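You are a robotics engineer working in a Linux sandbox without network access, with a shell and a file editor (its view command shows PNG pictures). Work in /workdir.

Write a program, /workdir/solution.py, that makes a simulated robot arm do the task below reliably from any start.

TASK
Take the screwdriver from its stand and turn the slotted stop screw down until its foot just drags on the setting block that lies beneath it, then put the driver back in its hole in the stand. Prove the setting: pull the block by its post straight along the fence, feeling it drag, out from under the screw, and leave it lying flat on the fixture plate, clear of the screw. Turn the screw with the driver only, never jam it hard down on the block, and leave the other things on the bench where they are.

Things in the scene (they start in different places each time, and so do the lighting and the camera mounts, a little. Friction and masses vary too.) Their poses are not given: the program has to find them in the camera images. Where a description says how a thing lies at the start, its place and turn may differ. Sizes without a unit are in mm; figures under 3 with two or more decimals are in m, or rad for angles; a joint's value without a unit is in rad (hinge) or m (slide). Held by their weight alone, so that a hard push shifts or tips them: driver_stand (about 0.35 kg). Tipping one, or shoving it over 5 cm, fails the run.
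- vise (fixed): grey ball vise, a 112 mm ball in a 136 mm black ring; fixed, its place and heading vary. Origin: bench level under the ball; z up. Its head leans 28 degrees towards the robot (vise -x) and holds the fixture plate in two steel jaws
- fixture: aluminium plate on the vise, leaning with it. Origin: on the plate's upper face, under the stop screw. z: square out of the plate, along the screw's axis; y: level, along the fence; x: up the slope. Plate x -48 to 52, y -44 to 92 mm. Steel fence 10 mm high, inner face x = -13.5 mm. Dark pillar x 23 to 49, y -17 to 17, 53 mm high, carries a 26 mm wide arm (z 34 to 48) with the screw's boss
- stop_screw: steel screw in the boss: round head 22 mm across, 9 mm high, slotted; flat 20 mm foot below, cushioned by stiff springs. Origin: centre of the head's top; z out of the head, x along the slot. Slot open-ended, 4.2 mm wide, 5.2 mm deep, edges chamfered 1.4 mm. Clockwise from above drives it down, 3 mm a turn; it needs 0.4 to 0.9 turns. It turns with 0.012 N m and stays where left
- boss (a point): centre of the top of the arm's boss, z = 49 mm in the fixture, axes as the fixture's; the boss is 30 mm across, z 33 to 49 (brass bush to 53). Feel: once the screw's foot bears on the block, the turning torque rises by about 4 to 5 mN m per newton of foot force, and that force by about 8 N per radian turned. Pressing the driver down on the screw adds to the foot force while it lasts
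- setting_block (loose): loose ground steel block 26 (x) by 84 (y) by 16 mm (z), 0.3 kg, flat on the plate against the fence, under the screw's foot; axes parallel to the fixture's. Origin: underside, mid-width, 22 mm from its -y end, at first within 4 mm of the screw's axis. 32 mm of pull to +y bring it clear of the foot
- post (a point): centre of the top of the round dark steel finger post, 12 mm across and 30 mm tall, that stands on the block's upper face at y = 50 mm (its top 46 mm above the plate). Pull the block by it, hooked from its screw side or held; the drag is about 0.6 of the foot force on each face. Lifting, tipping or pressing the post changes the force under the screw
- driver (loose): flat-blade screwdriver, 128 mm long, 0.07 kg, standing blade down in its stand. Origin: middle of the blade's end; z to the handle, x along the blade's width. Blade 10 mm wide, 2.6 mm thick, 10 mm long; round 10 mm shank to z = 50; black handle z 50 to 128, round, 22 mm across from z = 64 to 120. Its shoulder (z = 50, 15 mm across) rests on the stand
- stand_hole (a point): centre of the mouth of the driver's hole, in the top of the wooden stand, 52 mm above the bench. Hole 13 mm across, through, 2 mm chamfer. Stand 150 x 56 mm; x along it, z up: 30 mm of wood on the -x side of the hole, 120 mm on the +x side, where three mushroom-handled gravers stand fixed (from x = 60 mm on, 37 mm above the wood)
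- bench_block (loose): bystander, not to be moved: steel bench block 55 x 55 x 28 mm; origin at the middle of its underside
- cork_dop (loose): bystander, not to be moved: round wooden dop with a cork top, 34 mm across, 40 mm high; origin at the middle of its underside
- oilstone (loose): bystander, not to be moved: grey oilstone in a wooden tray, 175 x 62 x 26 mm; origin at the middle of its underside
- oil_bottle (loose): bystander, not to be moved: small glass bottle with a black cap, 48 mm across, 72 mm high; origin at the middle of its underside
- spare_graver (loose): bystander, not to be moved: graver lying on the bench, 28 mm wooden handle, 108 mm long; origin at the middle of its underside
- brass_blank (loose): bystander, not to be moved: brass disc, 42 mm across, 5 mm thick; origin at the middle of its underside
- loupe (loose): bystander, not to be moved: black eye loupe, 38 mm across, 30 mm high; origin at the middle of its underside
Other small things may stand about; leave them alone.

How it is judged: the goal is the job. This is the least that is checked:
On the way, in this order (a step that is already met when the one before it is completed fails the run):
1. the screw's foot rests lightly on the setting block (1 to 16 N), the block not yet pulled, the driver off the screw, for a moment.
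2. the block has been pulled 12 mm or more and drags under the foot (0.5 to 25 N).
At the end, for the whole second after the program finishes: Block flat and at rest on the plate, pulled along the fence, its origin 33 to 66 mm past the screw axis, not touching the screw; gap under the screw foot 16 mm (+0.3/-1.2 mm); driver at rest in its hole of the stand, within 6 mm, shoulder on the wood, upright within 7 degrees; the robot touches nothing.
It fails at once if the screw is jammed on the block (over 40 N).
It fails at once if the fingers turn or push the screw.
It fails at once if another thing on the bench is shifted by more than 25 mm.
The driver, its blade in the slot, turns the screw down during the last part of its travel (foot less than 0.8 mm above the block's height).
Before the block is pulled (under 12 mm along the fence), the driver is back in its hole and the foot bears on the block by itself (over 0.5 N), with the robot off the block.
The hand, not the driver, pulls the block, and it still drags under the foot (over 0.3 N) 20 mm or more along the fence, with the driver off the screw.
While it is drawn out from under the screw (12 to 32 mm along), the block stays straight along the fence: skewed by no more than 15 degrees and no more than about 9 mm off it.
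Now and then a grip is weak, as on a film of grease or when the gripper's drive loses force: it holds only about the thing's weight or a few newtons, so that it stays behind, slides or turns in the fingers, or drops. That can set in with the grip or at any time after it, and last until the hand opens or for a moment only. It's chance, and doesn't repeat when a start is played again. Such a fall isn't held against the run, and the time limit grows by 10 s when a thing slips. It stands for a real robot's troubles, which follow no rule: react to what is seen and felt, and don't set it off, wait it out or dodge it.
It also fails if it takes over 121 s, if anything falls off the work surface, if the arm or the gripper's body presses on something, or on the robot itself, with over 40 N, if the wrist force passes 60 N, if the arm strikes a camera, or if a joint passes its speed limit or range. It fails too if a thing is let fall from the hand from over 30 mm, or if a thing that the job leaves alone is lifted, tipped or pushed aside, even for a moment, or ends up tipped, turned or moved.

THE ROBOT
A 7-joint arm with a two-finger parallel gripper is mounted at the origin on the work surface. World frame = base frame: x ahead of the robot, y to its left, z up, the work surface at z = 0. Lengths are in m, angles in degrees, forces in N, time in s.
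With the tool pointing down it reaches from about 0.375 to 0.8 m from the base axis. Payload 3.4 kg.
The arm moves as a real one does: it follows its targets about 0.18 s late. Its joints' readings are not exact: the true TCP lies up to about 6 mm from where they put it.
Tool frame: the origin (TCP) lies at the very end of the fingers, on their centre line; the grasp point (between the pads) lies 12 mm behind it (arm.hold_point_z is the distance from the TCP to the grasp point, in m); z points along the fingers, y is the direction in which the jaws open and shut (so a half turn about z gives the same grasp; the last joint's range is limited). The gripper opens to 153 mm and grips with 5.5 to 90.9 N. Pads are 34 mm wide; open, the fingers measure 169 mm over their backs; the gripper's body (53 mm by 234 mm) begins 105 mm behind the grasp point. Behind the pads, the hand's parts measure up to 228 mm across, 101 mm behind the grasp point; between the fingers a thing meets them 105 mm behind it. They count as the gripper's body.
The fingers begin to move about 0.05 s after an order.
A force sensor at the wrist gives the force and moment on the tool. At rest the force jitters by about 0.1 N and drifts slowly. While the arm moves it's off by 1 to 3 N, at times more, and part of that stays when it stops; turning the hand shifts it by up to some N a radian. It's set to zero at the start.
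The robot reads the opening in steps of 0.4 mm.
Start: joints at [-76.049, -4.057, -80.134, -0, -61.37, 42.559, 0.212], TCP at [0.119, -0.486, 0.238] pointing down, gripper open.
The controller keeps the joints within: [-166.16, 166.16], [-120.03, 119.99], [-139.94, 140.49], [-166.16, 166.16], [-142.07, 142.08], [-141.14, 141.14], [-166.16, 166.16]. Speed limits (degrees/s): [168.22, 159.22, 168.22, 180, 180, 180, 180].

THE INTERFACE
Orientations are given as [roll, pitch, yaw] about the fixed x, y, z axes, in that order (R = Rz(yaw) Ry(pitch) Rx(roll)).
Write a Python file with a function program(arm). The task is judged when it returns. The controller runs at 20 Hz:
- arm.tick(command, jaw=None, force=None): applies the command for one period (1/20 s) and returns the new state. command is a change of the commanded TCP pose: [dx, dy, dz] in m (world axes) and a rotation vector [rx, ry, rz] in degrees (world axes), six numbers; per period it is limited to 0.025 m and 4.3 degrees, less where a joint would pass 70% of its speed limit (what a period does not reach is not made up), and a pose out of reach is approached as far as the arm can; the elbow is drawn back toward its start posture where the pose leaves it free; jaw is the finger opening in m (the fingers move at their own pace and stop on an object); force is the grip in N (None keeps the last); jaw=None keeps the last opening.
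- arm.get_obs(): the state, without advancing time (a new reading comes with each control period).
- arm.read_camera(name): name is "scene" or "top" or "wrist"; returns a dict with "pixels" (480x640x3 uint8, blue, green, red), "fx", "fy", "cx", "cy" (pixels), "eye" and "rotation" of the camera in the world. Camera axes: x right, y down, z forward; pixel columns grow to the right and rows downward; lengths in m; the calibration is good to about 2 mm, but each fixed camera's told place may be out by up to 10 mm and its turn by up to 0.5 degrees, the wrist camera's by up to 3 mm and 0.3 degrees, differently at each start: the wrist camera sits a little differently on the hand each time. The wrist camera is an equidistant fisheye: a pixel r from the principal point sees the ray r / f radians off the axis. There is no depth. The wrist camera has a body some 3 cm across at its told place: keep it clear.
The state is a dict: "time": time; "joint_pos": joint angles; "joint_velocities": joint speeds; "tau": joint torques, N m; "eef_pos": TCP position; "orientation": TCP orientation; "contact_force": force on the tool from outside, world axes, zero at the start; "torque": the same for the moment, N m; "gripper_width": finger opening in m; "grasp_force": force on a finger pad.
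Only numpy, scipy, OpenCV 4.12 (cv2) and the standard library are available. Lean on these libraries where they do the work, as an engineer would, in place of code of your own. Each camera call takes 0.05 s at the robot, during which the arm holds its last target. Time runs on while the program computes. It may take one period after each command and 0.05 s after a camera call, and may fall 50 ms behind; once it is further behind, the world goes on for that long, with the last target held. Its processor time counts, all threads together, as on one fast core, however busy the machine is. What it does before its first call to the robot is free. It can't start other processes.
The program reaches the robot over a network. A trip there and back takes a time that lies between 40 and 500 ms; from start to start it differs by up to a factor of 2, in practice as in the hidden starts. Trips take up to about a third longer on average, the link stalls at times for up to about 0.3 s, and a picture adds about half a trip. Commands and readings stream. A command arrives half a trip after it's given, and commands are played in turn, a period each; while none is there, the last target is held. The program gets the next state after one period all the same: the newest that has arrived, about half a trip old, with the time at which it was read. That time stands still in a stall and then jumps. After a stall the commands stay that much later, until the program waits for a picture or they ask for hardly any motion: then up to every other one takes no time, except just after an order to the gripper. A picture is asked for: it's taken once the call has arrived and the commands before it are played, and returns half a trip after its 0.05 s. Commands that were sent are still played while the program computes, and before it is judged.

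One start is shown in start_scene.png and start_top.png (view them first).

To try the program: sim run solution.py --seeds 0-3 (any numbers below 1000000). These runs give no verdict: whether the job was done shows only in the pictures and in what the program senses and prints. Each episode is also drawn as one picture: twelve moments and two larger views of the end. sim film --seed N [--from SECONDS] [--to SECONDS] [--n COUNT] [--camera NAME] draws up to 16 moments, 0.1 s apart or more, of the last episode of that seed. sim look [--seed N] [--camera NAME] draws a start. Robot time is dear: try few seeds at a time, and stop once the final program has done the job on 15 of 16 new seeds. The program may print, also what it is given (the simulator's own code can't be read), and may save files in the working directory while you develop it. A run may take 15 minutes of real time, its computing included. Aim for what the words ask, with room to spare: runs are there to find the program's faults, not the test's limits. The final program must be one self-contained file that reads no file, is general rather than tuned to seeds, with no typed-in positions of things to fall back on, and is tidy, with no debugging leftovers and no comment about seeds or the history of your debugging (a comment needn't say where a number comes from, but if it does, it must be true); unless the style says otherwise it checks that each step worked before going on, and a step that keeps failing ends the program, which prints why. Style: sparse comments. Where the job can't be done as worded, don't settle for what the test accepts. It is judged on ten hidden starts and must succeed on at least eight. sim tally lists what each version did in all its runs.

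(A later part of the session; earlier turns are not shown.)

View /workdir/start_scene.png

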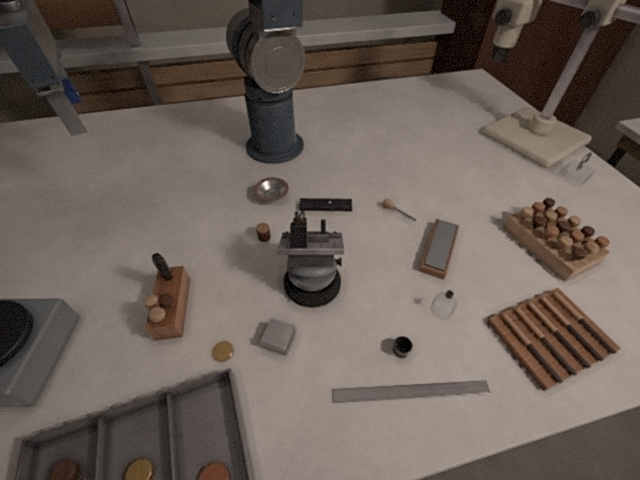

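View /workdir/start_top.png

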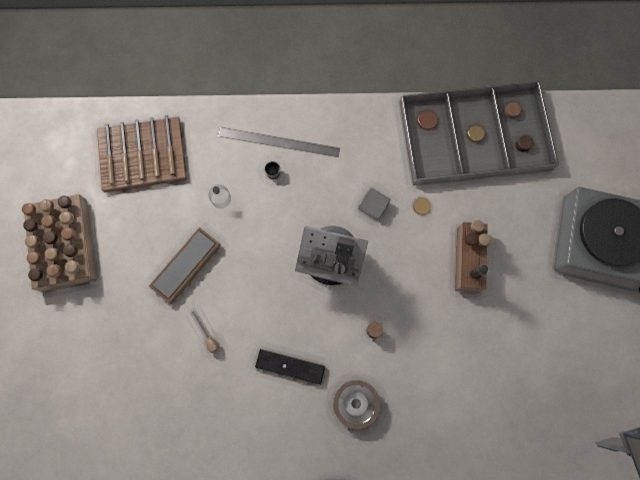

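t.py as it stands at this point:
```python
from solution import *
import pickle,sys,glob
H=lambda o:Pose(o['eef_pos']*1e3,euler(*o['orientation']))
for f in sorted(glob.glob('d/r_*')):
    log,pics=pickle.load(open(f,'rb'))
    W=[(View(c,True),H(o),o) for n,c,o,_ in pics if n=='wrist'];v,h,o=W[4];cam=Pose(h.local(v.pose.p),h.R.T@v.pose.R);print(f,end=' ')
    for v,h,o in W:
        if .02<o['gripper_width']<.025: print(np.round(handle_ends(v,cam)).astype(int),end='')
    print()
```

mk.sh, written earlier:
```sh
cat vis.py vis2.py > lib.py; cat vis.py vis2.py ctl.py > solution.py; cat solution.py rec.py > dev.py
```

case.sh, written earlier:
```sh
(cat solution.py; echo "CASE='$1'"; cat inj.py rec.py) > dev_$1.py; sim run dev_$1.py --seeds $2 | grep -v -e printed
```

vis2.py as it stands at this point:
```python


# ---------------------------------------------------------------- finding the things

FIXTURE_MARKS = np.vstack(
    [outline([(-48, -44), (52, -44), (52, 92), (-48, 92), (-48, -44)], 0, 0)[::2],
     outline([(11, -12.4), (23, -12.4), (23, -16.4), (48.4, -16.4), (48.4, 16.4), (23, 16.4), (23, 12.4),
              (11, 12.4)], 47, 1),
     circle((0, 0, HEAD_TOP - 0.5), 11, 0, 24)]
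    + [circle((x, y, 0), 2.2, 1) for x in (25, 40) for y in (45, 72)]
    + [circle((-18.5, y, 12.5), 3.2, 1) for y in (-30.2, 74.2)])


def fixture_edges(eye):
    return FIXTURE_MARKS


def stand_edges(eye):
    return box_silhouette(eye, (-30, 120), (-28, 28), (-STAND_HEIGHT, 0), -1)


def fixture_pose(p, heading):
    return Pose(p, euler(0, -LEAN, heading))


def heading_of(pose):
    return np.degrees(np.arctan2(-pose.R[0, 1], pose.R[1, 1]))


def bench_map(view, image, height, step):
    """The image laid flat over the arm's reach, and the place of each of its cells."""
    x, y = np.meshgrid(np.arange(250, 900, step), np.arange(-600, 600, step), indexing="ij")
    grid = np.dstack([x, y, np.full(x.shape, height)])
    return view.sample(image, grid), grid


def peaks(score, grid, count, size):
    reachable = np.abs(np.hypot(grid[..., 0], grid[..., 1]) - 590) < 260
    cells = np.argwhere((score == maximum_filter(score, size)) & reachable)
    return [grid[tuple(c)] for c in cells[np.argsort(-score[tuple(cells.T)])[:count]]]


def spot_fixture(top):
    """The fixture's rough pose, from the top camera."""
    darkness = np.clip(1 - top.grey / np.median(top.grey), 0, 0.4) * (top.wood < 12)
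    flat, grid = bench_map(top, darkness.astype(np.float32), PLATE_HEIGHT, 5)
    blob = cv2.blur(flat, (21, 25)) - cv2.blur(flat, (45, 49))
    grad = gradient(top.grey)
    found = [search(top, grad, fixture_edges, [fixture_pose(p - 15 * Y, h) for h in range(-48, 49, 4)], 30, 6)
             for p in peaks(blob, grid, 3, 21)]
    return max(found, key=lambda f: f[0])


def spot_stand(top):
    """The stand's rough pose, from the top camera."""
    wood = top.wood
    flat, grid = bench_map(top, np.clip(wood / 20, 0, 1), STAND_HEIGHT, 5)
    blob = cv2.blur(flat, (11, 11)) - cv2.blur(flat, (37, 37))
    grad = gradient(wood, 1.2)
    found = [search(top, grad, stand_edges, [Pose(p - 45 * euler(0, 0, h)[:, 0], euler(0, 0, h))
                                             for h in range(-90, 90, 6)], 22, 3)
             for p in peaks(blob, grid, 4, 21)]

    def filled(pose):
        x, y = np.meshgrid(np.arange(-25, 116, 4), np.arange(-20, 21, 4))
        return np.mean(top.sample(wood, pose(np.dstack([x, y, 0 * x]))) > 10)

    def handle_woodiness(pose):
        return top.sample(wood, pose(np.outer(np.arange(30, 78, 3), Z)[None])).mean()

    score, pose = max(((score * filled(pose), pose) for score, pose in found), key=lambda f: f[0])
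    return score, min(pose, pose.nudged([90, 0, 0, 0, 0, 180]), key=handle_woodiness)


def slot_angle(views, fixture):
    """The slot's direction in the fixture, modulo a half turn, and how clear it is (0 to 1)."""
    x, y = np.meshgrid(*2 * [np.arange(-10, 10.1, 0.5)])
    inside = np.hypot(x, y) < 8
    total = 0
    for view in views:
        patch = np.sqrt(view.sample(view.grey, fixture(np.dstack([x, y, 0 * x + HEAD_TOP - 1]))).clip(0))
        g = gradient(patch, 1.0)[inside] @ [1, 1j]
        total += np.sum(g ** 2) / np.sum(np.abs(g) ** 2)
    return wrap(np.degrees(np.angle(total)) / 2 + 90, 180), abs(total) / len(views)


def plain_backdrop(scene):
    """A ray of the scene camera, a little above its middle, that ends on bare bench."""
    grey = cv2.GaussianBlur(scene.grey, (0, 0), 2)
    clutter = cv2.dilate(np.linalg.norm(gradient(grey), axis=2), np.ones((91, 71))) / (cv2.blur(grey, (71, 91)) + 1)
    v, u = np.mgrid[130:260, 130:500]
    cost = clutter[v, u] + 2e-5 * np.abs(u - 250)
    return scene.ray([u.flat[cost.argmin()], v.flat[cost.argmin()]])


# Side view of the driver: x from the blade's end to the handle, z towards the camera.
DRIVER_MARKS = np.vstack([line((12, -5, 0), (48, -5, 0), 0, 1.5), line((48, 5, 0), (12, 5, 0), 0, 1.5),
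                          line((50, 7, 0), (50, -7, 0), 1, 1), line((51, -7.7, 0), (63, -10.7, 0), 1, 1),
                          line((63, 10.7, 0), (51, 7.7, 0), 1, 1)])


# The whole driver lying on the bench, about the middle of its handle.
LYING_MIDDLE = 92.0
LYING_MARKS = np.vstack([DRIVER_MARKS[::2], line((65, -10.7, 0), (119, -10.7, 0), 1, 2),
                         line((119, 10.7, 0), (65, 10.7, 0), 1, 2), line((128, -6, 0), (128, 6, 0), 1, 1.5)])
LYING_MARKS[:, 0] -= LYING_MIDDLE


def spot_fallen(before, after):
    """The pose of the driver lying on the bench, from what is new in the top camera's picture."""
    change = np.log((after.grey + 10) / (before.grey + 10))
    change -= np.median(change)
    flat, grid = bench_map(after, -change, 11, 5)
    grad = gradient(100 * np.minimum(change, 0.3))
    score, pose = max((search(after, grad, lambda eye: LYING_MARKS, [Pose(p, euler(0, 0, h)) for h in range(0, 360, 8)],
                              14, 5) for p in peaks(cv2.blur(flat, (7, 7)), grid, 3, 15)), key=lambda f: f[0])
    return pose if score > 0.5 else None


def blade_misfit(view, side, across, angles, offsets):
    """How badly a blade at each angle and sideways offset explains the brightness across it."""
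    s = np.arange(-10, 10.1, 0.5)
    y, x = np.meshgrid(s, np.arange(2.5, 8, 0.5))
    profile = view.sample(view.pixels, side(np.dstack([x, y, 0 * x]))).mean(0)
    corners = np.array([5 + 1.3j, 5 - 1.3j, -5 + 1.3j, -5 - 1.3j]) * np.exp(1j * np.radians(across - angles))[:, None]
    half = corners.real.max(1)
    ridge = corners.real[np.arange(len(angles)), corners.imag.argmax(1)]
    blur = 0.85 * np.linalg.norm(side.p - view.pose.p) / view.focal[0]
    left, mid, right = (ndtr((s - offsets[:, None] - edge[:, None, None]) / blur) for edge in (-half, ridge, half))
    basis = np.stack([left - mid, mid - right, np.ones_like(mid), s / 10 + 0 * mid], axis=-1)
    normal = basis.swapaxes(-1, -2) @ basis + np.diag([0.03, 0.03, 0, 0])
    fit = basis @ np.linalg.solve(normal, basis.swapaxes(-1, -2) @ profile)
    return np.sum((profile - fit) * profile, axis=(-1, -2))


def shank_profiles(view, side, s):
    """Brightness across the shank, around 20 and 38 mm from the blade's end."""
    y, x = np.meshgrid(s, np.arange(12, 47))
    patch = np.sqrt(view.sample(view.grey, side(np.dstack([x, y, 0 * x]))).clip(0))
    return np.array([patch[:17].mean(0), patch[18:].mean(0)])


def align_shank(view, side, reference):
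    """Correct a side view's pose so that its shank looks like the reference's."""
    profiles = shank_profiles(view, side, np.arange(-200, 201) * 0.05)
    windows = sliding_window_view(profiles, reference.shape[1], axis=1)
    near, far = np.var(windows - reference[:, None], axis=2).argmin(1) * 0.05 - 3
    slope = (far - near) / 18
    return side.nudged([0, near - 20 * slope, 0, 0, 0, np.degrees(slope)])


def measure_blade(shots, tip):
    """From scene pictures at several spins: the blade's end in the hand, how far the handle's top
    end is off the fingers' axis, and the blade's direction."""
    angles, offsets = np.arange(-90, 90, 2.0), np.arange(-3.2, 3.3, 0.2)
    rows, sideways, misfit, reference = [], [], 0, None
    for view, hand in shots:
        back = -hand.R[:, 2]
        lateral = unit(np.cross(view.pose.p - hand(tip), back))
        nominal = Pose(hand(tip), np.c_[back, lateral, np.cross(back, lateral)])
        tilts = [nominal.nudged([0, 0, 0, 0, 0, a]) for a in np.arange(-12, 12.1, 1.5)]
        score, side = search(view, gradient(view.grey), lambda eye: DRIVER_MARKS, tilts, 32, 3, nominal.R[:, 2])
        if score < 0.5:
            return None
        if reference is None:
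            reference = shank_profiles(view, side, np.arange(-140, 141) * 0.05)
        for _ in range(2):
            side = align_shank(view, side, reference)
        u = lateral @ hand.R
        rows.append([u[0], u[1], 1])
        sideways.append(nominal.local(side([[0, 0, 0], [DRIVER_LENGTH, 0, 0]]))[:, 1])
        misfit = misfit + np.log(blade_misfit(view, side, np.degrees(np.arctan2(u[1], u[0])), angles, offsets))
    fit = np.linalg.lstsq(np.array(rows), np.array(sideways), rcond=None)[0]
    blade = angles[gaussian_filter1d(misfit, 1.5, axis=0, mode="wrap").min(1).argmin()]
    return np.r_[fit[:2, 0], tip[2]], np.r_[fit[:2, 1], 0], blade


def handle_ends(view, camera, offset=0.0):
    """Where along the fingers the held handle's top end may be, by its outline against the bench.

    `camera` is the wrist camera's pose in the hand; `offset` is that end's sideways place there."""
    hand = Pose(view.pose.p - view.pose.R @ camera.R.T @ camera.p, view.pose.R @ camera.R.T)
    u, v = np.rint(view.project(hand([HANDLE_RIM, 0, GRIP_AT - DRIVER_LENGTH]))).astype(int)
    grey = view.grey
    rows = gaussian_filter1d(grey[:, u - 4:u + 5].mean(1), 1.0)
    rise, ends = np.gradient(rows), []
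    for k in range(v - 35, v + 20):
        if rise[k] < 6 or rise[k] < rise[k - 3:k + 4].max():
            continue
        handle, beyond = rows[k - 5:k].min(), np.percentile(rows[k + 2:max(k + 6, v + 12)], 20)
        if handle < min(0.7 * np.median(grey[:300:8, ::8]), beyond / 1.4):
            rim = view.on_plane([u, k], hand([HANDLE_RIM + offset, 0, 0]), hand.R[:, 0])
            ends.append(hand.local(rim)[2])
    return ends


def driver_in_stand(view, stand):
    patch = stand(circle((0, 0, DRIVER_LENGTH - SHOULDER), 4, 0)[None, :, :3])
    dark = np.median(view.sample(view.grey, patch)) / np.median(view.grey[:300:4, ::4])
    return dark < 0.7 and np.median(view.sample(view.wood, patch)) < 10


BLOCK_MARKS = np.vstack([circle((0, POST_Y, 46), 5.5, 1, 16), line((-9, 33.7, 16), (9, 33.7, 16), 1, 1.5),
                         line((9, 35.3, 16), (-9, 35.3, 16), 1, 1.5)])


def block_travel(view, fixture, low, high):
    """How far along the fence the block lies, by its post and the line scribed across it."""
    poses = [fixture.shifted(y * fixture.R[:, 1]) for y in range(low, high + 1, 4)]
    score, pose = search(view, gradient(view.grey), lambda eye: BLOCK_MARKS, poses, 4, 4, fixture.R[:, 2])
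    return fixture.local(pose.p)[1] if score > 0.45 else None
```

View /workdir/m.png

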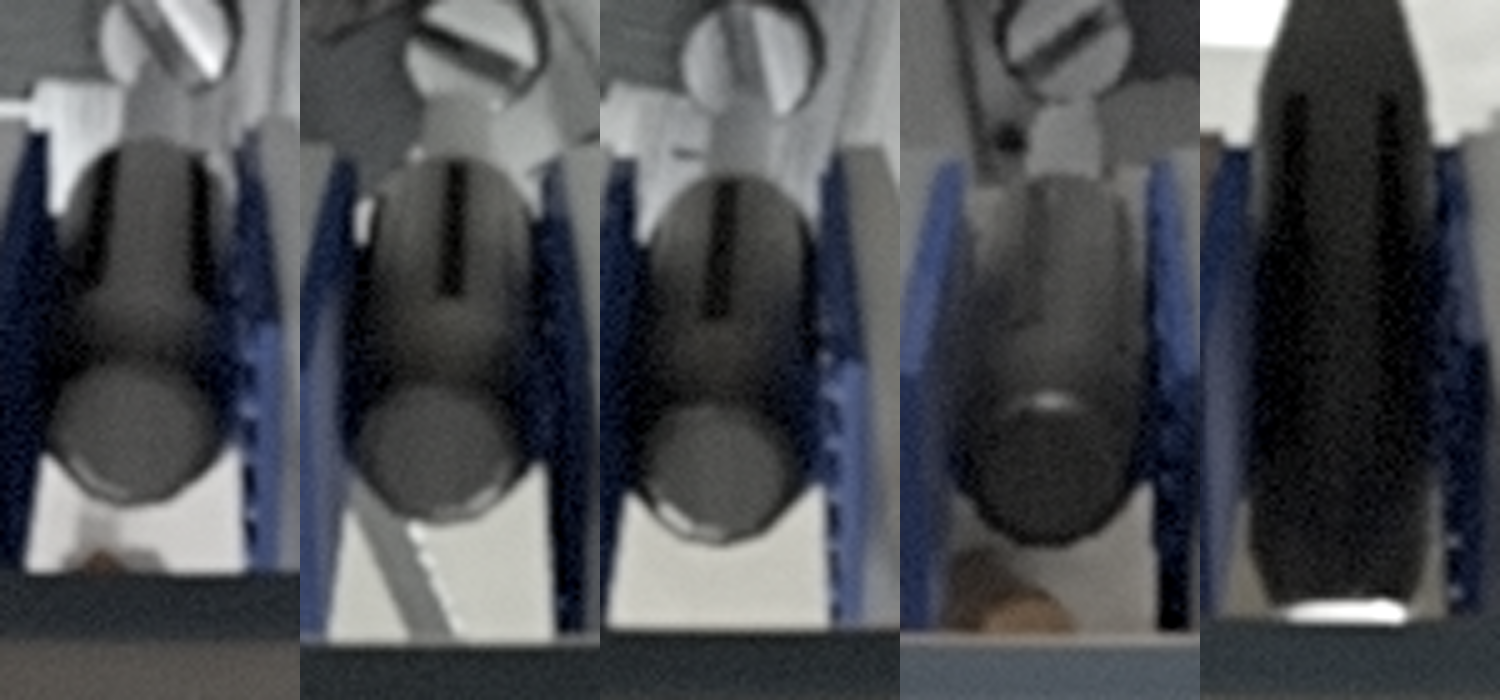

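```bash
cd /workdir; python3 - <<'E'
s=open('vis2.py').read()
a=s.index("        handle, beyond = rows");b=s.index("            rim = view.on_plane")
s=s[:a]+'''        # The handle's flat top can shine: far from the usual place only a long run of bench counts.
        far = k < v - 8
        handle, beyond = rows[k - 5:k].min(), np.percentile(rows[k + 2:v + 8 if far else k + 6], 20)
        if handle < min(0.7 * bench, beyond / 1.4) and (beyond > 0.55 * bench or not far):
'''+s[b:]
s=s.replace("    rise, ends = np.gradient(rows), []\n","    rise, bench, ends = np.gradient(rows), np.median(grey[:300:8, ::8]), []\n")
open('vis2.py','w').write(s)
E
sh mk.sh; python3 t.py; sh case.sh drop42 7;  sh case.sh drop235 2
```

```text
d/r_304725.pkl [-50][-49][-50][-50][-50][-50]
d/r_306635.pkl [-53][-53][-53][-53][-53][-53]
d/r_310004.pkl [-48][-48][-48][-48][-48]
d/r_314381.pkl [-53][-53][-53][-53][-54][-54][-55][-55 -65][-54][-54]
d/r_319215.pkl [-50][-50][-50][-46][-42][-42][-48][-48][-48][-48][-48][-48]
d/r_320482.pkl [-46][-45][-45][-46][-45][-46][-46]
d/r_320790.pkl [-47][-46][-47][-47][-46]
d/r_321409.pkl [-54][-54][-55][-54][-54][-54]
d/r_322439.pkl [-51][-51][-50][-50][-50][-50][-50][-50][-50][-50]
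d/r_322499.pkl [-48][-48][-48][-48][-48][-48]
d/r_325973.pkl [-49][-49][-65][-49][-47][-49][-49][-49][-49][-49]
d/r_328974.pkl [-53][-53][-53][-53][-51][-53]
d/r_329977.pkl [-53][-52][-53][-53][-53][-53]
d/r_335024.pkl [-49][-49]
d/r_336864.pkl [-53][-53][-53][-24 -53][][-53]
d/r_339940.pkl [-50][-50][-50][-51][-50][-51][-51][-51][-51][-51][-51]
d/r_340169.pkl [-53][-52][-50][-50][-50][-50][-50][-53][-53][-53][-53][-53][-53]
d/r_344600.pkl [-49][-49][-50][-49][-49][-49]
d/r_345587.pkl [-49][-49][-49][-49][-49][-50][-49]
d/r_346783.pkl [-52][-54][-54][-54][-54][-54][-54]
seed 7: stopped at 18.58 s: the force at the wrist passed 60 N (18.58 s, 1.03 s of it while the program computed)
  peaks (forces smoothed over 0.04 s; joint_speed as a share of its limit): {'wrist_N': 64.19, 'joint_speed': 0.42}
     14.8 s: the grip has gone weak; putting the driver back
    d/r_304725.pkl
seed 7 drawn, picture: /workdir/pics/film_64_7.png
1 run
seed 2: stopped at 43.47 s: the force at the wrist passed 60 N (43.47 s, 1.38 s of it while the program computed)
  peaks (forces smoothed over 0.04 s; joint_speed as a share of its limit): {'wrist_N': 60.85, 'joint_speed': 0.6}
     24.6 s: blade at -74 degrees, 0.2 mm off the fingers' axis
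     30.7 s: the grip has gone weak; putting the driver back
     31.8 s: the driver has fallen
    d/r_321409.pkl
seed 2 drawn, picture: /workdir/pics/film_65_2.png
1 run
```

```bash
cd /workdir && cat ctl.py
```

```bash
cd /workdir && cat inj.py case.sh dump.py; sim tally; python3 dump.py d/r_304725.pkl 13.5 19 2
```

```text


# ---------------------------------------------------------------- the arm

PERIOD = 0.05
GRIP_FORCE = 50.0
DOWN = euler(180, 0, 180)


def leaning(heading, tilt):
    """The hand's frame with the fingers swung from straight down towards a heading."""
    return rotation(tilt * np.cross(-Z, euler(0, 0, heading)[:, 0])) @ DOWN


def azimuth(v):
    return np.degrees(np.arctan2(v[1], v[0]))


class Robot:
    """The arm's target is a place, a mounting frame and a spin about the fingers' axis (clockwise)."""

    def __init__(self, arm):
        self.arm = arm
        self.state = arm.get_obs()
        self.mount = np.zeros(6)
        self.watch_grip = False
        self.frame, self.spin = DOWN, rotvec(DOWN.T @ self.hand.R)[2]
        self.p, self.R = self.hand.p, self.hand.R

    @property
    def hand(self):
        return Pose(np.asarray(self.state["eef_pos"]) * 1e3, euler(*self.state["orientation"]))

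    @property
    def force(self):
        return np.asarray(self.state["contact_force"])

    @property
    def width(self):
        return self.state["gripper_width"] * 1e3

    @property
    def holding(self):
        return self.width > 12

    @property
    def gripping(self):
        return self.state["grasp_force"] > GRIP_FORCE / 2 and 19 < self.width < 25

    def step(self, p=None, frame=None, spin=None, **gripper):
        p = self.p if p is None else p
        self.frame = self.frame if frame is None else frame
        self.spin = self.spin if spin is None else spin
        R = self.frame @ rotation(self.spin * Z)
        self.state = self.arm.tick(np.r_[(p - self.p) / 1e3, rotvec(R @ self.R.T)], **gripper)
        self.p, self.R = p, R
        if self.watch_grip and not self.gripping:
            raise Regrip("the grip has gone weak")

    def wait(self, ticks):
        for _ in range(ticks):
            self.step()

    def jaw(self, width, force=None):
        self.step(jaw=width / 1e3, force=force)

    def move(self, p=None, frame=None, spin=None, speed=350, arch=False):
        p0, frame0, spin0 = self.p, self.frame, self.spin
        shift = np.zeros(3) if p is None else p - p0
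        tilt = np.zeros(3) if frame is None else rotvec(frame0.T @ frame)
        turn = 0 if spin is None else spin - spin0
        arc = 0.2 * np.linalg.norm(shift[:2]) if arch else 0.0
        length = np.linalg.norm(shift) + arc
        angle = np.hypot(np.linalg.norm(tilt[:2]), tilt[2] + turn)
        cruise = int(max(length / speed, angle / 78) / PERIOD) + 1
        ramp = int(np.clip(max(np.sqrt(length) / 2, np.sqrt(angle) / 2), 2, 9))
        rate = np.convolve(np.ones(cruise), np.ones(ramp))
        for s in np.cumsum(rate) / rate.sum():
            self.step(p0 + s * shift + arc * np.sin(np.pi * s) * Z, frame0 @ rotation(s * tilt), spin0 + s * turn)

    def settle(self):
        """Wait for the arm to arrive; if it stops elsewhere, carry on from where it is."""
        still = 0
        for tick in range(40):
            before = self.state["time"]
            self.step()
            hand, speed = self.hand, np.abs(self.state["joint_velocities"]).max()
            if self.state["time"] > before:
                still = still + 1 if speed < 0.6 else 0
            arrived = np.linalg.norm(hand.p - self.p) < 0.7 and np.linalg.norm(rotvec(hand.R.T @ self.R)) < 0.5
            if tick >= 5 and arrived and speed < 2:
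                return
            if tick >= 16 and still >= 4:
                break
        self.p, self.R = hand.p, hand.R

    def take_up_offset(self):
        """Remove the standing difference between target and reading; the TCP must be at rest."""
        self.p = self.hand.p

    def reach(self, p, **how):
        """Move, and make up what the arm has fallen short."""
        self.move(p, **how)
        self.settle()
        self.move(p, speed=50)

    def tare(self):
        forces = []
        for _ in range(3):
            self.step()
            forces.append(self.force)
        return np.mean(forces, axis=0)

    def look(self, camera="wrist", pause=4):
        self.wait(pause)
        view = View(self.arm.read_camera(camera), camera == "wrist")
        self.state = self.arm.get_obs()
        if camera == "wrist":
            view.pose = view.told.nudged(self.mount)
        return view

    def touch(self, direction, distance, speed, limit):
        """Advance until the force against the motion passes `limit`.

        Returns the hand's pose there, or None if nothing was met."""
        zero, start = self.tare(), self.p
        for tick in range(int(distance / speed / PERIOD) + 11):
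            self.step(start + direction * min((tick + 1) * speed * PERIOD, distance))
            if (zero - self.force) @ direction > limit:
                contact = self.hand
                self.step(self.p + direction * ((self.hand.p - self.p) @ direction - 0.5))
                return contact
        return None


# ---------------------------------------------------------------- the job

WRIST_LIMIT = 160.0
PITCH = 3.0 / 360
TURN_RATE = 30.0
BLADE_PLAY = 17.0
TORQUE_RISE = 0.017
LEAST_TURN = 175.0
SLOT_FLOOR_MAX = 57.4
HOVER = HEAD_TOP + 45
SLIP = 2.5
HOOK_JAW = 34.0
HOOKED = POST_Y - 6 + HOOK_JAW / 2


class TorqueGauge:
    """How far the last joint's torque has risen over its level with the screw running free."""

    def __init__(self):
        self.rows, self.time, self.steady = [], None, 0

    def add(self, state, turned):
        if state["time"] != self.time:
            self.time = state["time"]
            self.steady = self.steady + 1 if abs(state["joint_velocities"][6] / TURN_RATE - 1) < 0.1 else 0
            if self.steady > 2:
                q = np.radians(state["joint_pos"][6])
                self.rows.append([turned, state["tau"][6], 1, np.cos(q), np.sin(q)])

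    @property
    def span(self):
        return self.rows[-1][0] - self.rows[0][0] if self.rows else 0.0

    @property
    def rise(self):
        if len(self.rows) < 40:
            return 0.0
        rows = np.array(self.rows)
        free, recent = rows[rows[:, 0] < max(rows[-1, 0] - 70, rows[24, 0])], rows[-14:]
        basis = free[:, 2:]
        level = np.linalg.solve(basis.T @ basis + np.diag([0, 8, 8]), basis.T @ free[:, 1])
        return np.sort(recent[:, 1] - recent[:, 2:] @ level)[1:-1].mean()


class Job:
    def __init__(self, arm):
        self.robot = Robot(arm)
        self.home = self.robot.p, self.robot.frame, self.robot.spin
        self.turned = 0.0
        self.screw_set = False

    def say(self, text):
        print(f"{self.robot.state['time']:5.1f} s: {text}")

    def find(self, what, attempt):
        for _ in range(3):
            found = attempt()
            if found is not None:
                return found
        raise Failure(f"cannot make out {what}")

    # ---- looking round

    def survey(self):
        def from_above():
            self.top = self.robot.look("top", 0)
            (fixture_score, fixture), (stand_score, stand) = spot_fixture(self.top), spot_stand(self.top)
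            return (fixture, stand) if fixture_score > 0.5 and stand_score > 0.4 else None

        self.fixture, self.stand = self.find("the fixture and the stand", from_above)
        scene = self.robot.look("scene", 0)
        self.showcase = scene.pose.p + 300 * plain_backdrop(scene)
        self.fixture, self.slot = self.find("the screw", self.study_fixture)

    def study_fixture(self):
        """Views from three sides fix both the fixture and the wrist camera's seat on the hand."""
        robot, fixture, views, grads = self.robot, self.fixture, [], []
        for spin in (90, 0, -90):
            robot.move(fixture([0, 0, HEAD_TOP + 65]), fixture.R @ DOWN, spin, speed=280)
            views.append(robot.look(pause=6))
            grads.append(gradient(views[-1].grey))
            if len(views) == 1:
                turns = [fixture_pose(fixture.p, heading_of(fixture) + h) for h in range(-6, 7, 2)]
                rough = search(views[0], grads[0], fixture_edges, turns, 32, 6)[1]
                fixture = refine(views, grads, fixture_edges, rough, [8, 8, 8, 0, 0, 3], robot.mount, np.zeros(6),
                                 (6, 3))[0]
        robot.take_up_offset()
        fixture, mount, share = refine(views, grads, fixture_edges, fixture, [8, 8, 8, 0.6, 0.6, 3],
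                                       robot.mount, [2, 2, 2, 0.2, 0.2, 0.2], (7, 4, 2.5, 1.5))
        slot, clarity = slot_angle(views, fixture)
        if share < 0.55 or clarity < 0.4:
            return None
        robot.mount = mount
        self.wrist_offset = robot.state["joint_pos"][6] - rotvec(robot.frame.T @ robot.hand.R)[2]
        return fixture, slot

    def study_stand(self):
        view = self.robot.look(pause=6)
        grad = gradient(view.wood, 1.0)
        turns = [self.stand.nudged([0, 0, 0, 0, 0, h]) for h in range(-8, 9, 2)]
        rough = search(view, grad, stand_edges, turns, 32, 3)[1]
        stand, _, share = refine([view], [grad], stand_edges, rough, [8, 8, 5, 0, 0, 3], self.robot.mount, np.zeros(6))
        return (stand, driver_in_stand(view, stand)) if share > 0.5 else None

    def inspect_stand(self):
        """Go over the stand with the hand empty; True if the driver is in it."""
        self.robot.jaw(70)
        self.robot.move(self.stand([0, 0, 105]), DOWN, -heading_of(self.stand), arch=True)
        self.stand, present = self.find("the stand", self.study_stand)
        return present

    # ---- the driver

    def take_driver(self):
        robot = self.robot
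        robot.jaw(36)
        robot.move(self.stand([0, 0, 90]), DOWN, -heading_of(self.stand))
        robot.settle()
        robot.reach(self.stand([0, 0, GRIP_AT - SHOULDER]), speed=120)
        robot.jaw(0, GRIP_FORCE)
        view = robot.look(pause=10)
        hand = robot.hand
        self.camera = Pose(hand.local(view.pose.p), hand.R.T @ view.pose.R)
        self.tip = hand.local(self.stand([0, 0, -SHOULDER]))
        self.grip_length, self.upright = self.tip[2], (robot.frame, robot.spin)
        nominal = self.grip_length - DRIVER_LENGTH
        self.seat = min(handle_ends(view, self.camera), key=lambda z: abs(z - nominal), default=nominal)
        robot.watch_grip = True
        robot.move(self.stand([0, 0, GRIP_AT + 15]), speed=150)
        self.check_grip()

    def slide(self, view, offset=0.0):
        """How far the driver has slid out of the fingers since it was taken."""
        slides = [end - self.seat for end in handle_ends(view, self.camera, offset)]
        return min(slides, key=abs, default=self.tip[2] - self.grip_length)

    def check_grip(self, pause=4):
        view = self.robot.look(pause=pause)
        if abs(self.slide(view)) > SLIP:
            raise Regrip(f"the driver has slid {self.slide(view):.0f} mm in the fingers")
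        return view

    def show_driver(self):
        """Turn the driver before the scene camera, which sees the blade that the wrist camera cannot."""
        robot = self.robot
        frame = euler(0, -45, azimuth(self.showcase)) @ DOWN
        shots = []
        for spin in (25, -5, -35, -65, -95, -125):
            robot.move(self.showcase - frame[:, 2] * self.tip[2], frame, spin)
            shots.append((robot.look("scene", 4 if shots else 9), robot.hand))
            if not robot.holding:
                return None
        robot.take_up_offset()
        return measure_blade(shots, self.tip * Z)

    def measure_driver(self):
        found = self.show_driver()
        if found is None:
            raise Regrip("the blade is not where it should be")
        self.tip, _, self.blade = found
        self.say(f"blade at {self.blade:.0f} degrees, {np.hypot(*self.tip[:2]):.1f} mm off the fingers' axis")

    def over_hole(self, height):
        """The hand's place that puts the upright driver's end `height` above the mouth of the hole."""
        frame, spin = self.upright
        return self.stand([0, 0, height]) - frame @ rotation(spin * Z) @ self.tip

    def update_length(self, offset=0.0):
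        self.tip[2] = self.grip_length + self.slide(self.robot.look(pause=2), offset)

    def put_back(self):
        robot = self.robot
        robot.watch_grip = False
        blade_end = Pose(robot.p, robot.R)(self.tip)
        at_stand = np.linalg.norm((blade_end - self.stand.p)[:2]) < 5
        if at_stand:
            robot.settle()
        elif np.linalg.norm(blade_end - self.fixture([0, 0, HEAD_TOP])) < 30:
            robot.move(robot.p + 40 * self.fixture.R[:, 2], speed=80)
        self.update_length()
        if not at_stand:
            self.carry_to_stand()
        if robot.holding:
            self.lower_into_hole(4 + min(abs(self.tip[2] - self.grip_length), 4))
            at_stand = True
        for _ in range(2):
            if at_stand and self.inspect_stand():
                return
            self.say("the driver has fallen")
            at_stand = self.fetch_fallen()
        if not (at_stand and self.inspect_stand()):
            raise Failure("the driver could not be got back into its stand")

    def carry_to_stand(self):
        """A driver that has moved in the fingers is measured again before it is aimed at the hole."""
        robot, known, offset = self.robot, self.grip_length, 0.0
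        for _ in range(3):
            found = self.show_driver() if robot.holding and abs(self.tip[2] - known) > SLIP else None
            if not robot.holding:
                return
            if found is not None:
                self.tip, top, _ = found
                offset, spin = top[0], self.upright[1]
                lean = np.degrees(np.cross(self.tip - top, Z) / DRIVER_LENGTH)
                self.upright = DOWN @ rotation(rotation(spin * Z) @ lean), spin
                self.update_length(offset)
            known = self.tip[2]
            robot.move(self.over_hole(30), *self.upright, arch=True)
            self.update_length(offset)
            if abs(self.tip[2] - known) <= SLIP:
                return

    def lower_into_hole(self, margin):
        """Feel the driver into the hole and let go; its length is known to within `margin`."""
        robot = self.robot
        across = robot.R[:, 1]
        along = np.cross(across, Z)
        if self.stand.local(robot.hand(self.tip))[2] > -margin:
            for a, b in ((0, 0), (5, 0), (-5, 0), (10, 0), (-10, 0), (0, 4), (0, -4)):
                robot.reach(self.over_hole(margin) + a * along + b * across, speed=100)
                if robot.touch(-Z, 2 * margin + 11, 7.5, 3) is None:
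                    break
                robot.move(np.r_[robot.p[:2], self.over_hole(margin)[2]])
            else:
                raise Failure("the driver does not go into its hole")
        if self.stand.local(robot.hand(self.tip))[2] > margin - SHOULDER:
            # With a light grip the handle slides in the pads should its shoulder land early.
            robot.jaw(0, 12)
            robot.move(np.r_[robot.p[:2], self.over_hole(margin - SHOULDER)[2]], speed=80)
            robot.settle()
            robot.touch(-Z, 2 * margin, 6, 2.5)
        robot.jaw(45)
        for _ in range(20):
            if robot.width < 30:
                robot.step()

    # ---- a fallen driver

    def study_fallen(self, lying):
        view = self.robot.look(pause=6)
        grad = gradient(view.grey)
        turns = [lying.nudged([0, 0, 0, 0, 0, h]) for h in range(-24, 25, 3)]
        score, rough = search(view, grad, lambda eye: LYING_MARKS, turns, 32, 5)
        if score < 0.5:
            return None
        return refine([view], [grad], lambda eye: LYING_MARKS, rough, [3, 3, 0, 0, 0, 3], self.robot.mount, np.zeros(6),
                      (2.5, 1.5))[0]

    def room_for_hand(self, hand):
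        """Whether the arm can reach this pose with the hand clear of the vise and the stand."""
        wrist = hand([0, 0, -380])
        if np.hypot(*wrist[:2]) < 330 or np.linalg.norm(wrist - 308 * Z) > 850:
            return False
        parts = [((-17, 17), (-28, 28), range(0, -121, -15)), ((-30, 30), range(-120, 121, 30), (-115, -160, -210)),
                 ((-95,), (0,), (-195,))]
        points = hand([point for part in parts for point in product(*part)])
        boxes = ((self.fixture, (-70, -56, -60), (75, 104, 70)), (self.stand, (-35, -33, -60), (125, 33, 42)))
        in_box = any(np.all((pose.local(points) > low) & (pose.local(points) < high), axis=1).any()
                     for pose, low, high in boxes)
        from_ball = np.linalg.norm(points - self.fixture([0, 24, -70]), axis=1)
        return not in_box and from_ball.min() > 80

    def fetch_fallen(self):
        """Take the lying driver with the hand leaning, so that leaning the other way stands it up.

        Returns whether it was brought to the stand."""
        robot = self.robot
        robot.jaw(80)
        robot.move(*self.home, arch=True)
        lying = self.find("the fallen driver", lambda: spot_fallen(self.top, robot.look("top", 8)))

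        def spin_for(pose):
            return np.clip(wrap(azimuth(pose.p) - azimuth(-pose.R[:, 0])), -158, 158) - azimuth(pose.p)

        robot.move(np.r_[lying.p[:2], 230], DOWN, spin_for(lying), arch=True)
        lying = self.find("the fallen driver", lambda: self.study_fallen(lying))
        spin = spin_for(lying)
        to_tip = euler(0, 0, -spin)[:, 0]
        for tilt in (40, 25, 10):
            frame, corner = leaning(-spin, tilt), 17 * np.sin(np.radians(tilt))
            grasp = Pose(np.r_[lying.p[:2], corner] + 7 * to_tip, frame @ rotation(spin * Z))
            if self.room_for_hand(grasp):
                break
        else:
            raise Failure("the driver lies where the hand cannot get at it")
        robot.jaw(42)
        robot.move(grasp.p + 110 * Z, frame, spin)
        robot.reach(grasp.p + 8 * Z, speed=120)
        bench = robot.touch(-Z, 16, 4, 3)
        if bench is None:
            raise Failure("the bench is not felt beside the driver")
        robot.move(np.r_[grasp.p[:2], bench.p[2] + 1.5])
        robot.jaw(0, GRIP_FORCE)
        robot.settle()
        robot.wait(4)
        self.tip = robot.hand.local(np.r_[lying.p[:2], bench.p[2] - corner + 11] + LYING_MIDDLE * to_tip) * [1, 0, 1]
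        robot.move(np.r_[robot.p[:2], 220], speed=250)
        heading = azimuth(self.stand.p) + 60
        self.upright = leaning(heading, 90 - tilt), 180 - heading
        if robot.holding:
            robot.move(self.over_hole(45), *self.upright, arch=True)
            robot.settle()
        if not robot.holding:
            return False
        self.stand = (self.study_stand() or (self.stand,))[0]
        self.lower_into_hole(7)
        robot.move(robot.p + 75 * Z)
        return True

    # ---- the screw

    def over_screw(self, height, spin):
        """The hand's place that puts the blade's end on the screw's axis, `height` above the plate."""
        return self.fixture([0, 0, height]) - self.fixture.R @ DOWN @ rotation(spin * Z) @ self.tip

    def aligned_spin(self, room, skew=0.0):
        """The most wound-back spin that lines the blade up with the slot and leaves `room` to go back."""
        first = room - WRIST_LIMIT - self.wrist_offset
        return first + (skew - self.slot - self.blade - first) % 180

    def hover(self, spin):
        """Hold the driver over the screw and read the slot; returns how far it is behind the reckoning."""
        self.robot.move(self.over_screw(HOVER, spin), self.fixture.R @ DOWN, spin)
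        seen, clarity = slot_angle([self.check_grip(6)], self.fixture)
        behind = wrap(seen - self.slot, 180) if clarity > 0.5 else 0.0
        self.slot += behind
        self.turned -= behind
        return behind

    def insert(self, room, floor):
        """Put the blade into the slot, feeling for its floor unless that is known; returns the floor's height."""
        robot, down = self.robot, -self.fixture.R[:, 2]
        start = HEAD_TOP + 2.5 if floor is None else floor + 7.5
        for skew in (0, 25, -25, 55, -55, 90):
            spin = self.aligned_spin(room, skew)
            robot.reach(self.over_screw(start, spin), spin=spin, speed=100)
            contact = robot.touch(down, 14 if floor is None else 6.5, 3.5, 4)
            if contact is None and floor is None:
                raise Regrip("the blade meets nothing")
            height = floor if contact is None else self.fixture.local(contact(self.tip))[2]
            if height < (SLOT_FLOOR_MAX - self.turned * PITCH / 2 if floor is None else floor + 1.5):
                self.blade -= skew
                robot.move(self.over_screw(height + 1, spin))
                return height
            self.say(f"the blade has stopped at {height:.1f} mm, short of the slot's floor")
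            robot.move(self.over_screw(start, spin))
            self.check_grip()
        raise Regrip("the blade does not go into the slot")

    def stroke(self, floor, slack, gauge):
        """Turn clockwise until the torque has risen or the wrist is at its end; returns the new floor."""
        robot = self.robot
        first, turned, rate = robot.spin, self.turned, 0.0
        slot = self.slot + turned

        def feel():
            driven = robot.state["joint_pos"][6] - self.wrist_offset - first - slack
            if driven > 3:
                gauge.add(robot.state, turned + driven)
            self.screw_set |= gauge.rise > TORQUE_RISE and self.turned > LEAST_TURN

        while robot.spin + self.wrist_offset < WRIST_LIMIT and not self.screw_set:
            if gauge.span > 440:
                raise Regrip("the screw has gone round without the torque rising")
            rate = min(rate + 0.5, TURN_RATE * PERIOD)
            spin = robot.spin + rate
            self.turned = turned + max(spin - first - slack, 0)
            self.slot = slot - self.turned
            robot.step(self.over_screw(floor + 1 - (self.turned - turned) * PITCH, spin), spin=spin)
            feel()
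        for _ in range(8):
            robot.step()
            feel()
        self.say(f"screw turned {self.turned:.0f} degrees, torque up by {gauge.rise * 1e3:.0f} mN m")
        return floor - (self.turned - turned) * PITCH

    def turn_screw(self):
        robot, gauge, floor = self.robot, TorqueGauge(), None
        # A screw turned before may already bear: back it off, so that the gauge learns the free torque.
        back = float(np.clip(self.turned - 30, 0, 140))
        self.hover(self.aligned_spin(back))
        for _ in range(4):
            floor = self.insert(back, floor)
            slack = BLADE_PLAY
            if back > BLADE_PLAY:
                undone = back - BLADE_PLAY
                floor += undone * PITCH
                robot.move(self.over_screw(floor + 1, robot.spin - back), spin=robot.spin - back)
                self.turned, self.slot, slack = self.turned - undone, self.slot + undone, 2 * BLADE_PLAY
            back = 0.0
            floor = self.stroke(floor, slack, gauge)
            robot.move(spin=robot.spin - 8)
            if self.screw_set:
                return
            robot.move(self.over_screw(HEAD_TOP + 12, robot.spin), speed=80)
            behind = self.hover(self.aligned_spin(0))
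            if abs(behind) > 32:
                raise Regrip("the screw has not followed the hand")
            self.blade -= behind
        raise Regrip("the foot does not come to bear")

    def set_screw(self):
        self.screw_set = False
        for _ in range(4):
            try:
                self.take_driver()
                self.measure_driver()
                self.turn_screw()
            except Regrip as trouble:
                self.say(f"{trouble}; putting the driver back")
            self.put_back()
            if self.screw_set:
                return
        raise Failure("the screw could not be set in four tries")

    # ---- the block

    def draw(self, travel, speed, zero):
        """Push the post until the block is `travel` along the fence; returns rows of travel and drag."""
        robot, along = self.robot, self.fixture.R[:, 1]
        start, rows = robot.p, []
        distance = HOOKED + travel - self.fixture.local(start)[1]
        for tick in range(int(distance / speed / PERIOD) + 9):
            robot.step(start + along * min((tick + 1) * speed * PERIOD, distance))
            rows.append([self.fixture.local(robot.hand.p)[1] - HOOKED, (zero - robot.force) @ along])
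        return median_filter(rows, (3, 1))

    def pull_block(self):
        """Hook the post and try the drag over a few mm; if it is right, draw the block out."""
        robot, fixture = self.robot, self.fixture
        robot.jaw(HOOK_JAW)
        robot.move(fixture([0, POST_Y, 85]), fixture.R @ DOWN, 0, arch=True)
        robot.settle()
        start = self.find("the block", lambda: block_travel(robot.look(pause=0), fixture, -4, 8))
        robot.move(fixture([0, HOOKED + start - 6, 24]), speed=80)
        robot.settle()
        zero = robot.tare()
        drag = self.draw(start + 4, 12, zero)[:, 1].max()
        self.say(f"the block drags with {drag:.1f} N")
        felt = self.draw(47, 18, zero) if 2.5 < drag < 16 else None
        robot.move(robot.p - 4 * fixture.R[:, 1])
        robot.move(robot.p + 61 * fixture.R[:, 2], speed=100)
        if felt is None:
            return False
        under, clear = np.interp([22, 42], *felt.T)
        travel = self.find("the block", lambda: block_travel(robot.look(), fixture, 0, 68))
        self.say(f"drag {under:.1f} N at 22 mm, {clear:.1f} N at 42 mm; the block lies at {travel:.0f} mm")
        if under < clear + 1 or not 36 < travel < 63:
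            raise Failure("the pull has not proved the setting")
        return True

    def run(self):
        self.survey()
        for _ in range(2):
            if not self.inspect_stand():
                raise Failure("the driver is not in its stand")
            self.set_screw()
            if self.pull_block():
                self.say("done")
                return
        raise Failure("the drag on the block is still wrong")


def program(arm):
    job = Job(arm)
    try:
        job.run()
    except Failure as failure:
        job.say(f"giving up: {failure}")
```

```text


_inner = program
def program(arm):
    S = dict(n=0, grip=None, weak=False, done=False, turn=0, post=None)
    class A:
        hold_point_z = arm.hold_point_z
        def fix(self, o):
            o = dict(o)
            if S['weak'] and CASE in ('turn', 'carry'): o['grasp_force'] = 2.0
            if S['weak'] and CASE in ('grease',) or S['post'] is not None and S['n'] < S['post'] + 14 and CASE == 'blip': o['grasp_force'] = 50.0
            return o
        def get_obs(self): return self.fix(arm.get_obs())
        def read_camera(self, n): return arm.read_camera(n)
        def tick(self, c, jaw=None, force=None):
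            S['n'] += 1
            if jaw == 0 and force == 12 and S['weak'] and CASE == 'grease': force = None
            if jaw == 0 and S['grip'] is None: S['grip'] = S['n']
            if jaw: S['weak'] = False
            age = S['n'] - S['grip'] if S['grip'] else -1
            if abs(np.linalg.norm(c[3:]) - 1.5) < 1e-3: S['turn'] += 1
            if CASE == 'early' and S['turn'] == 70 and not S['done']: globals()['TORQUE_RISE'] = -1; S['done'] = True
            if CASE == 'early' and jaw: globals()['TORQUE_RISE'] = 0.017
            if CASE.startswith('drop') and age == int(CASE[4:]): jaw = 0.045
            if CASE.startswith('drop') and age == int(CASE[4:]) + 12: jaw = 0.0
            if not S['done']:
                if CASE == 'lift' and age == 14: jaw = 0.023; S['done'] = True
                if CASE == 'turn' and S['turn'] == 125: S['weak'] = S['done'] = True
                if CASE == 'grease' and age == 5: force = 5.5; S['weak'] = S['done'] = True
                if CASE == 'blip' and age == 90: jaw = 0.0225; S['post'] = S['n']; S['done'] = True
            if CASE == 'lift' and age == 22: jaw = 0.0
            if CASE == 'blip' and age == 91: jaw = 0.0
            return self.fix(arm.tick(c, jaw=jaw, force=force))
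    _inner(A())
(cat solution.py; echo "CASE='$1'"; cat inj.py rec.py) > dev_$1.py; sim run dev_$1.py --seeds $2 | grep -v -e printed
import pickle,numpy as np,sys
np.set_printoptions(precision=1,suppress=True,linewidth=200)
log,pics=pickle.load(open(sys.argv[1],'rb'));a,b,k=float(sys.argv[2]),float(sys.argv[3]),int(sys.argv[4]);P={p[3]:p[0] for p in pics}
lim=np.array([168,159,168,180,180,180,180])
for i,(o,c,kw) in enumerate(log):
    if a<o['time']<b and (i%k==0 or kw.get('jaw') is not None or i in P): print(round(o['time'],2),o['eef_pos']*1e3,'w',round(o['gripper_width']*1e3,1),'g',round(o['grasp_force'],1),o['contact_force'],c[:3]*1e3,kw if kw.get('jaw') is not None else '',P.get(i,''))
V=np.array([np.abs(l[0]['joint_velocities'])/lim for l in log]);i,j=np.unravel_index(V.argmax(),V.shape);print('vmax',V.max(),log[i][0]['time'],'joint',j+1,log[i][0]['joint_pos'])
F=np.array([np.linalg.norm(l[0]['contact_force']) for l in log]);print('fmax',F.max(),log[F.argmax()][0]['time'])
versions 1-9: 50 runs
version 10, dev_turn.py: 1 runs, on seeds 8; peak wrist force 17 N, highest fall 0 mm, largest shift of a thing to be left alone 0 mm
version 11, dev_blip.py: 1 runs, on seeds 11; peak wrist force 48 N, highest fall 2 mm, largest shift of a thing to be left alone 0 mm
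version 12, dev_blip.py: 1 runs, on seeds 12; peak wrist force 5 N, highest fall 431 mm, largest shift of a thing to be left alone 1 mm
version 13, dev_grease.py: 1 runs, on seeds 13; peak wrist force 12 N, highest fall 0 mm, largest shift of a thing to be left alone 0 mm
version 14, dev_early.py: 1 runs, on seeds 14; peak wrist force 20 N, highest fall 0 mm, largest shift of a thing to be left alone 0 mm
version 15, dev_drop50.py: 1 runs, on seeds 12; peak wrist force 32 N, highest fall 242 mm, largest shift of a thing to be left alone 1 mm
version 16, dev_drop120.py: 1 runs, on seeds 3; peak wrist force 18 N, highest fall 0 mm, largest shift of a thing to be left alone 0 mm
version 17, dev_drop225.py: 1 runs, on seeds 15; peak wrist force 17 N, highest fall 0 mm, largest shift of a thing to be left alone 0 mm
version 18, dev.py: 4 runs, on seeds 100-103; peak wrist force 21 N, highest fall 0 mm, largest shift of a thing to be left alone 0 mm
version 19, dev_drop120.py: 1 runs, on seeds 3; peak wrist force 6 N, highest fall 1504 mm, largest shift of a thing to be left alone 0 mm
version 20, dev_drop42.py: 1 runs, on seeds 7; peak wrist force 64 N, highest fall 0 mm, largest shift of a thing to be left alone 0 mm
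version 21, dev_drop235.py: 1 runs, on seeds 2; peak wrist force 61 N, highest fall 138 mm, largest shift of a thing to be left alone 4 mm
The program as it stands hasn't run.
13.53 [ 484.3 -294.    90.5] w 36.0 g 0.0 [-1.1  0.1 -1. ] [0. 0. 0.]  
13.63 [ 483.8 -293.7   85.4] w 36.0 g 0.0 [-1.5  0.7 -0.4] [0. 0. 0.]  
13.73 [ 484.7 -294.2   84.8] w 36.0 g 0.0 [-1.2  0.4  0. ] [0. 0. 0.]  
13.83 [ 485.1 -294.5   84.8] w 36.0 g 0.0 [-1.1  0.6  0.2] [0. 0. 0.]  
13.88 [ 485.2 -294.6   84.8] w 36.0 g 0.0 [-1.2  0.7  0.1] [0. 0. 0.] {'jaw': 0.0, 'force': 50.0} 
13.93 [ 485.3 -294.6   84.8] w 36.0 g 0.0 [-1.2  0.6 -0.1] [0. 0. 0.]  
14.03 [ 485.3 -294.6   84.9] w 36.0 g 0.0 [-1.1  0.7 -0.1] [0. 0. 0.]  
14.13 [ 485.4 -294.7   84.9] w 34.6 g 0.0 [-1.2  0.6 -0. ] [0. 0. 0.]  
14.23 [ 485.4 -294.7   84.8] w 21.2 g 50.0 [-1.2  0.7  1.2] [0. 0. 0.]  
14.33 [ 485.4 -294.7   84.8] w 21.2 g 50.0 [-1.2  1.3  3.4] [0. 0. 0.]  
14.8 [ 485.1 -294.5   84.3] w 21.6 g 6.5 [-1.2  0.4  0.1] [0.  0.  1.8]  wrist
14.9 [ 485.1 -294.5   84.3] w 21.6 g 6.5 [-1.2  0.5 -0.2] [0. 0. 0.]  
15.0 [ 485.1 -294.5   84.3] w 21.6 g 6.5 [-1.2  0.5 -0.7] [0. 0. 0.]  
15.1 [ 484.8 -294.3   84.6] w 21.6 g 6.5 [-1.2  0.7 -0.6] [0. 0. 0.]  
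15.2 [ 484.9 -294.4   85.4] w 21.6 g 6.5 [-1.   0.5 -0.7] [0. 0. 0.]  
15.3 [ 485.2 -294.6   86. ] w 21.6 g 6.5 [-1.1  0.5 -0.5] [0. 0. 0.]  
15.4 [ 485.2 -294.5   86.3] w 21.6 g 6.5 [-1.3  0.6 -0.6] [0. 0. 0.]  
15.78 [ 485.  -294.4   86.2] w 21.6 g 6.5 [-1.2  0.5 -0.6] [0. 0. 0.] {'jaw': 0.045, 'force': None} wrist
15.83 [ 485.  -294.4   86.3] w 21.6 g 6.5 [-1.2  0.5 -0.7] [0. 0. 0.]  
15.93 [ 485.  -294.5   86.3] w 21.6 g 6.5 [-1.3  0.5 -0.5] [0. 0. 0.]  
16.03 [ 485.1 -294.5   86.3] w 29.2 g 0.0 [-1.3  0.7  0.1] [0. 0. 0.]  
16.13 [ 485.1 -294.5   86.3] w 42.8 g 0.0 [-1.3  0.5 -0.2] [0. 0. 0.] {'jaw': 0.07, 'force': None} 
16.23 [ 485.1 -294.5   86.3] w 44.6 g 0.0 [-1.3  0.5 -0. ] [0.  0.  7.3]  
16.33 [ 485.  -294.5   86.3] w 45.4 g 0.0 [-1.3  0.6 -0.1] [ 0.   0.  14.6]  
16.43 [ 484.8 -294.3   86.6] w 60.5 g 0.0 [-0.9  0.4 -0.6] [ 0.  0. 11.]  
16.53 [ 483.2 -293.3   91. ] w 68.8 g 0.0 [-0.8  0.9 -1.8] [0.  0.  3.7]  
16.63 [ 482.4 -292.8  107. ] w 69.8 g 0.0 [-0.9  1.6 -1.6] [0. 0. 0.]  
16.68 [ 483.5 -293.5  119.6] w 69.8 g 0.0 [-0.7  1.5 -0.3] [0. 0. 0.] {'jaw': 0.045, 'force': None} 
16.73 [ 485.4 -294.6  132.9] w 69.8 g 0.0 [-0.1  0.9  0.4] [0. 0. 0.]  
16.83 [ 488.7 -296.7  153.9] w 69.8 g 0.0 [-0.9  0.9  2.3] [0. 0. 0.]  
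17.28 [ 484.  -293.8  157.9] w 45.0 g 0.0 [-1.1  0.3 -0.1] [0. 0. 0.] {'jaw': 0.036, 'force': None} wrist
17.33 [ 484.2 -294.   158.2] w 45.0 g 0.0 [-1.3  0.6 -0.1] [-0.1  0.  -7.5]  
17.43 [ 484.6 -294.2  158.8] w 45.0 g 0.0 [-1.2  0.5  0.1] [0. 0. 0.]  
17.53 [ 484.8 -294.3  159.1] w 39.2 g 0.0 [-1.   0.6  0. ] [0. 0. 0.]  
17.63 [ 485.6 -294.8  157. ] w 36.4 g 0.0 [-0.8  0.3  1. ] [0. 0. 0.]  
17.68 [ 485.9 -295.   153.5] w 36.0 g 0.0 [-0.3  0.1  0.3] [0. 0. 0.] {'jaw': 0.0, 'force': None} 
17.73 [ 484.9 -294.4  149.4] w 36.0 g 0.0 [-0.8  0.6 -0.3] [0. 0. 0.]  
17.83 [ 483.1 -293.3  144. ] w 36.0 g 0.0 [-1.2  0.8 -1.2] [0. 0. 0.]  
17.93 [ 483.7 -293.7  143.5] w 29.9 g 0.0 [-1.   0.8  0.1] [0. 0. 0.]  
18.03 [ 484.5 -294.1  144.1] w 10.1 g 0.0 [-1.1  0.6  0.4] [0. 0. 0.]  
18.13 [ 484.8 -294.3  144.3] w 1.1 g 0.0 [-1.3  0.6 -0. ] [ 0.   0.  -3.6]  
18.23 [ 484.9 -294.4  144.3] w 0.4 g 0.0 [-1.4  0.7  0.1] [ 0.   0.  -5.5]  
18.33 [ 485.1 -294.5  144.3] w 0.4 g 0.0 [-1.7  0.7  0.2] [ 0.   0.  -5.5]  
18.43 [ 486.3 -295.2  142.9] w 0.4 g 0.0 [-1.3  0.5  1.4] [ 0.   0.  -5.5]  
vmax 0.41735951536935373 6.3917 joint 7 [  24.3  -25.2 -104.2  -15.6  -59.3   18.3   56.6]
fmax 4.252813136581377 10.7083
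```

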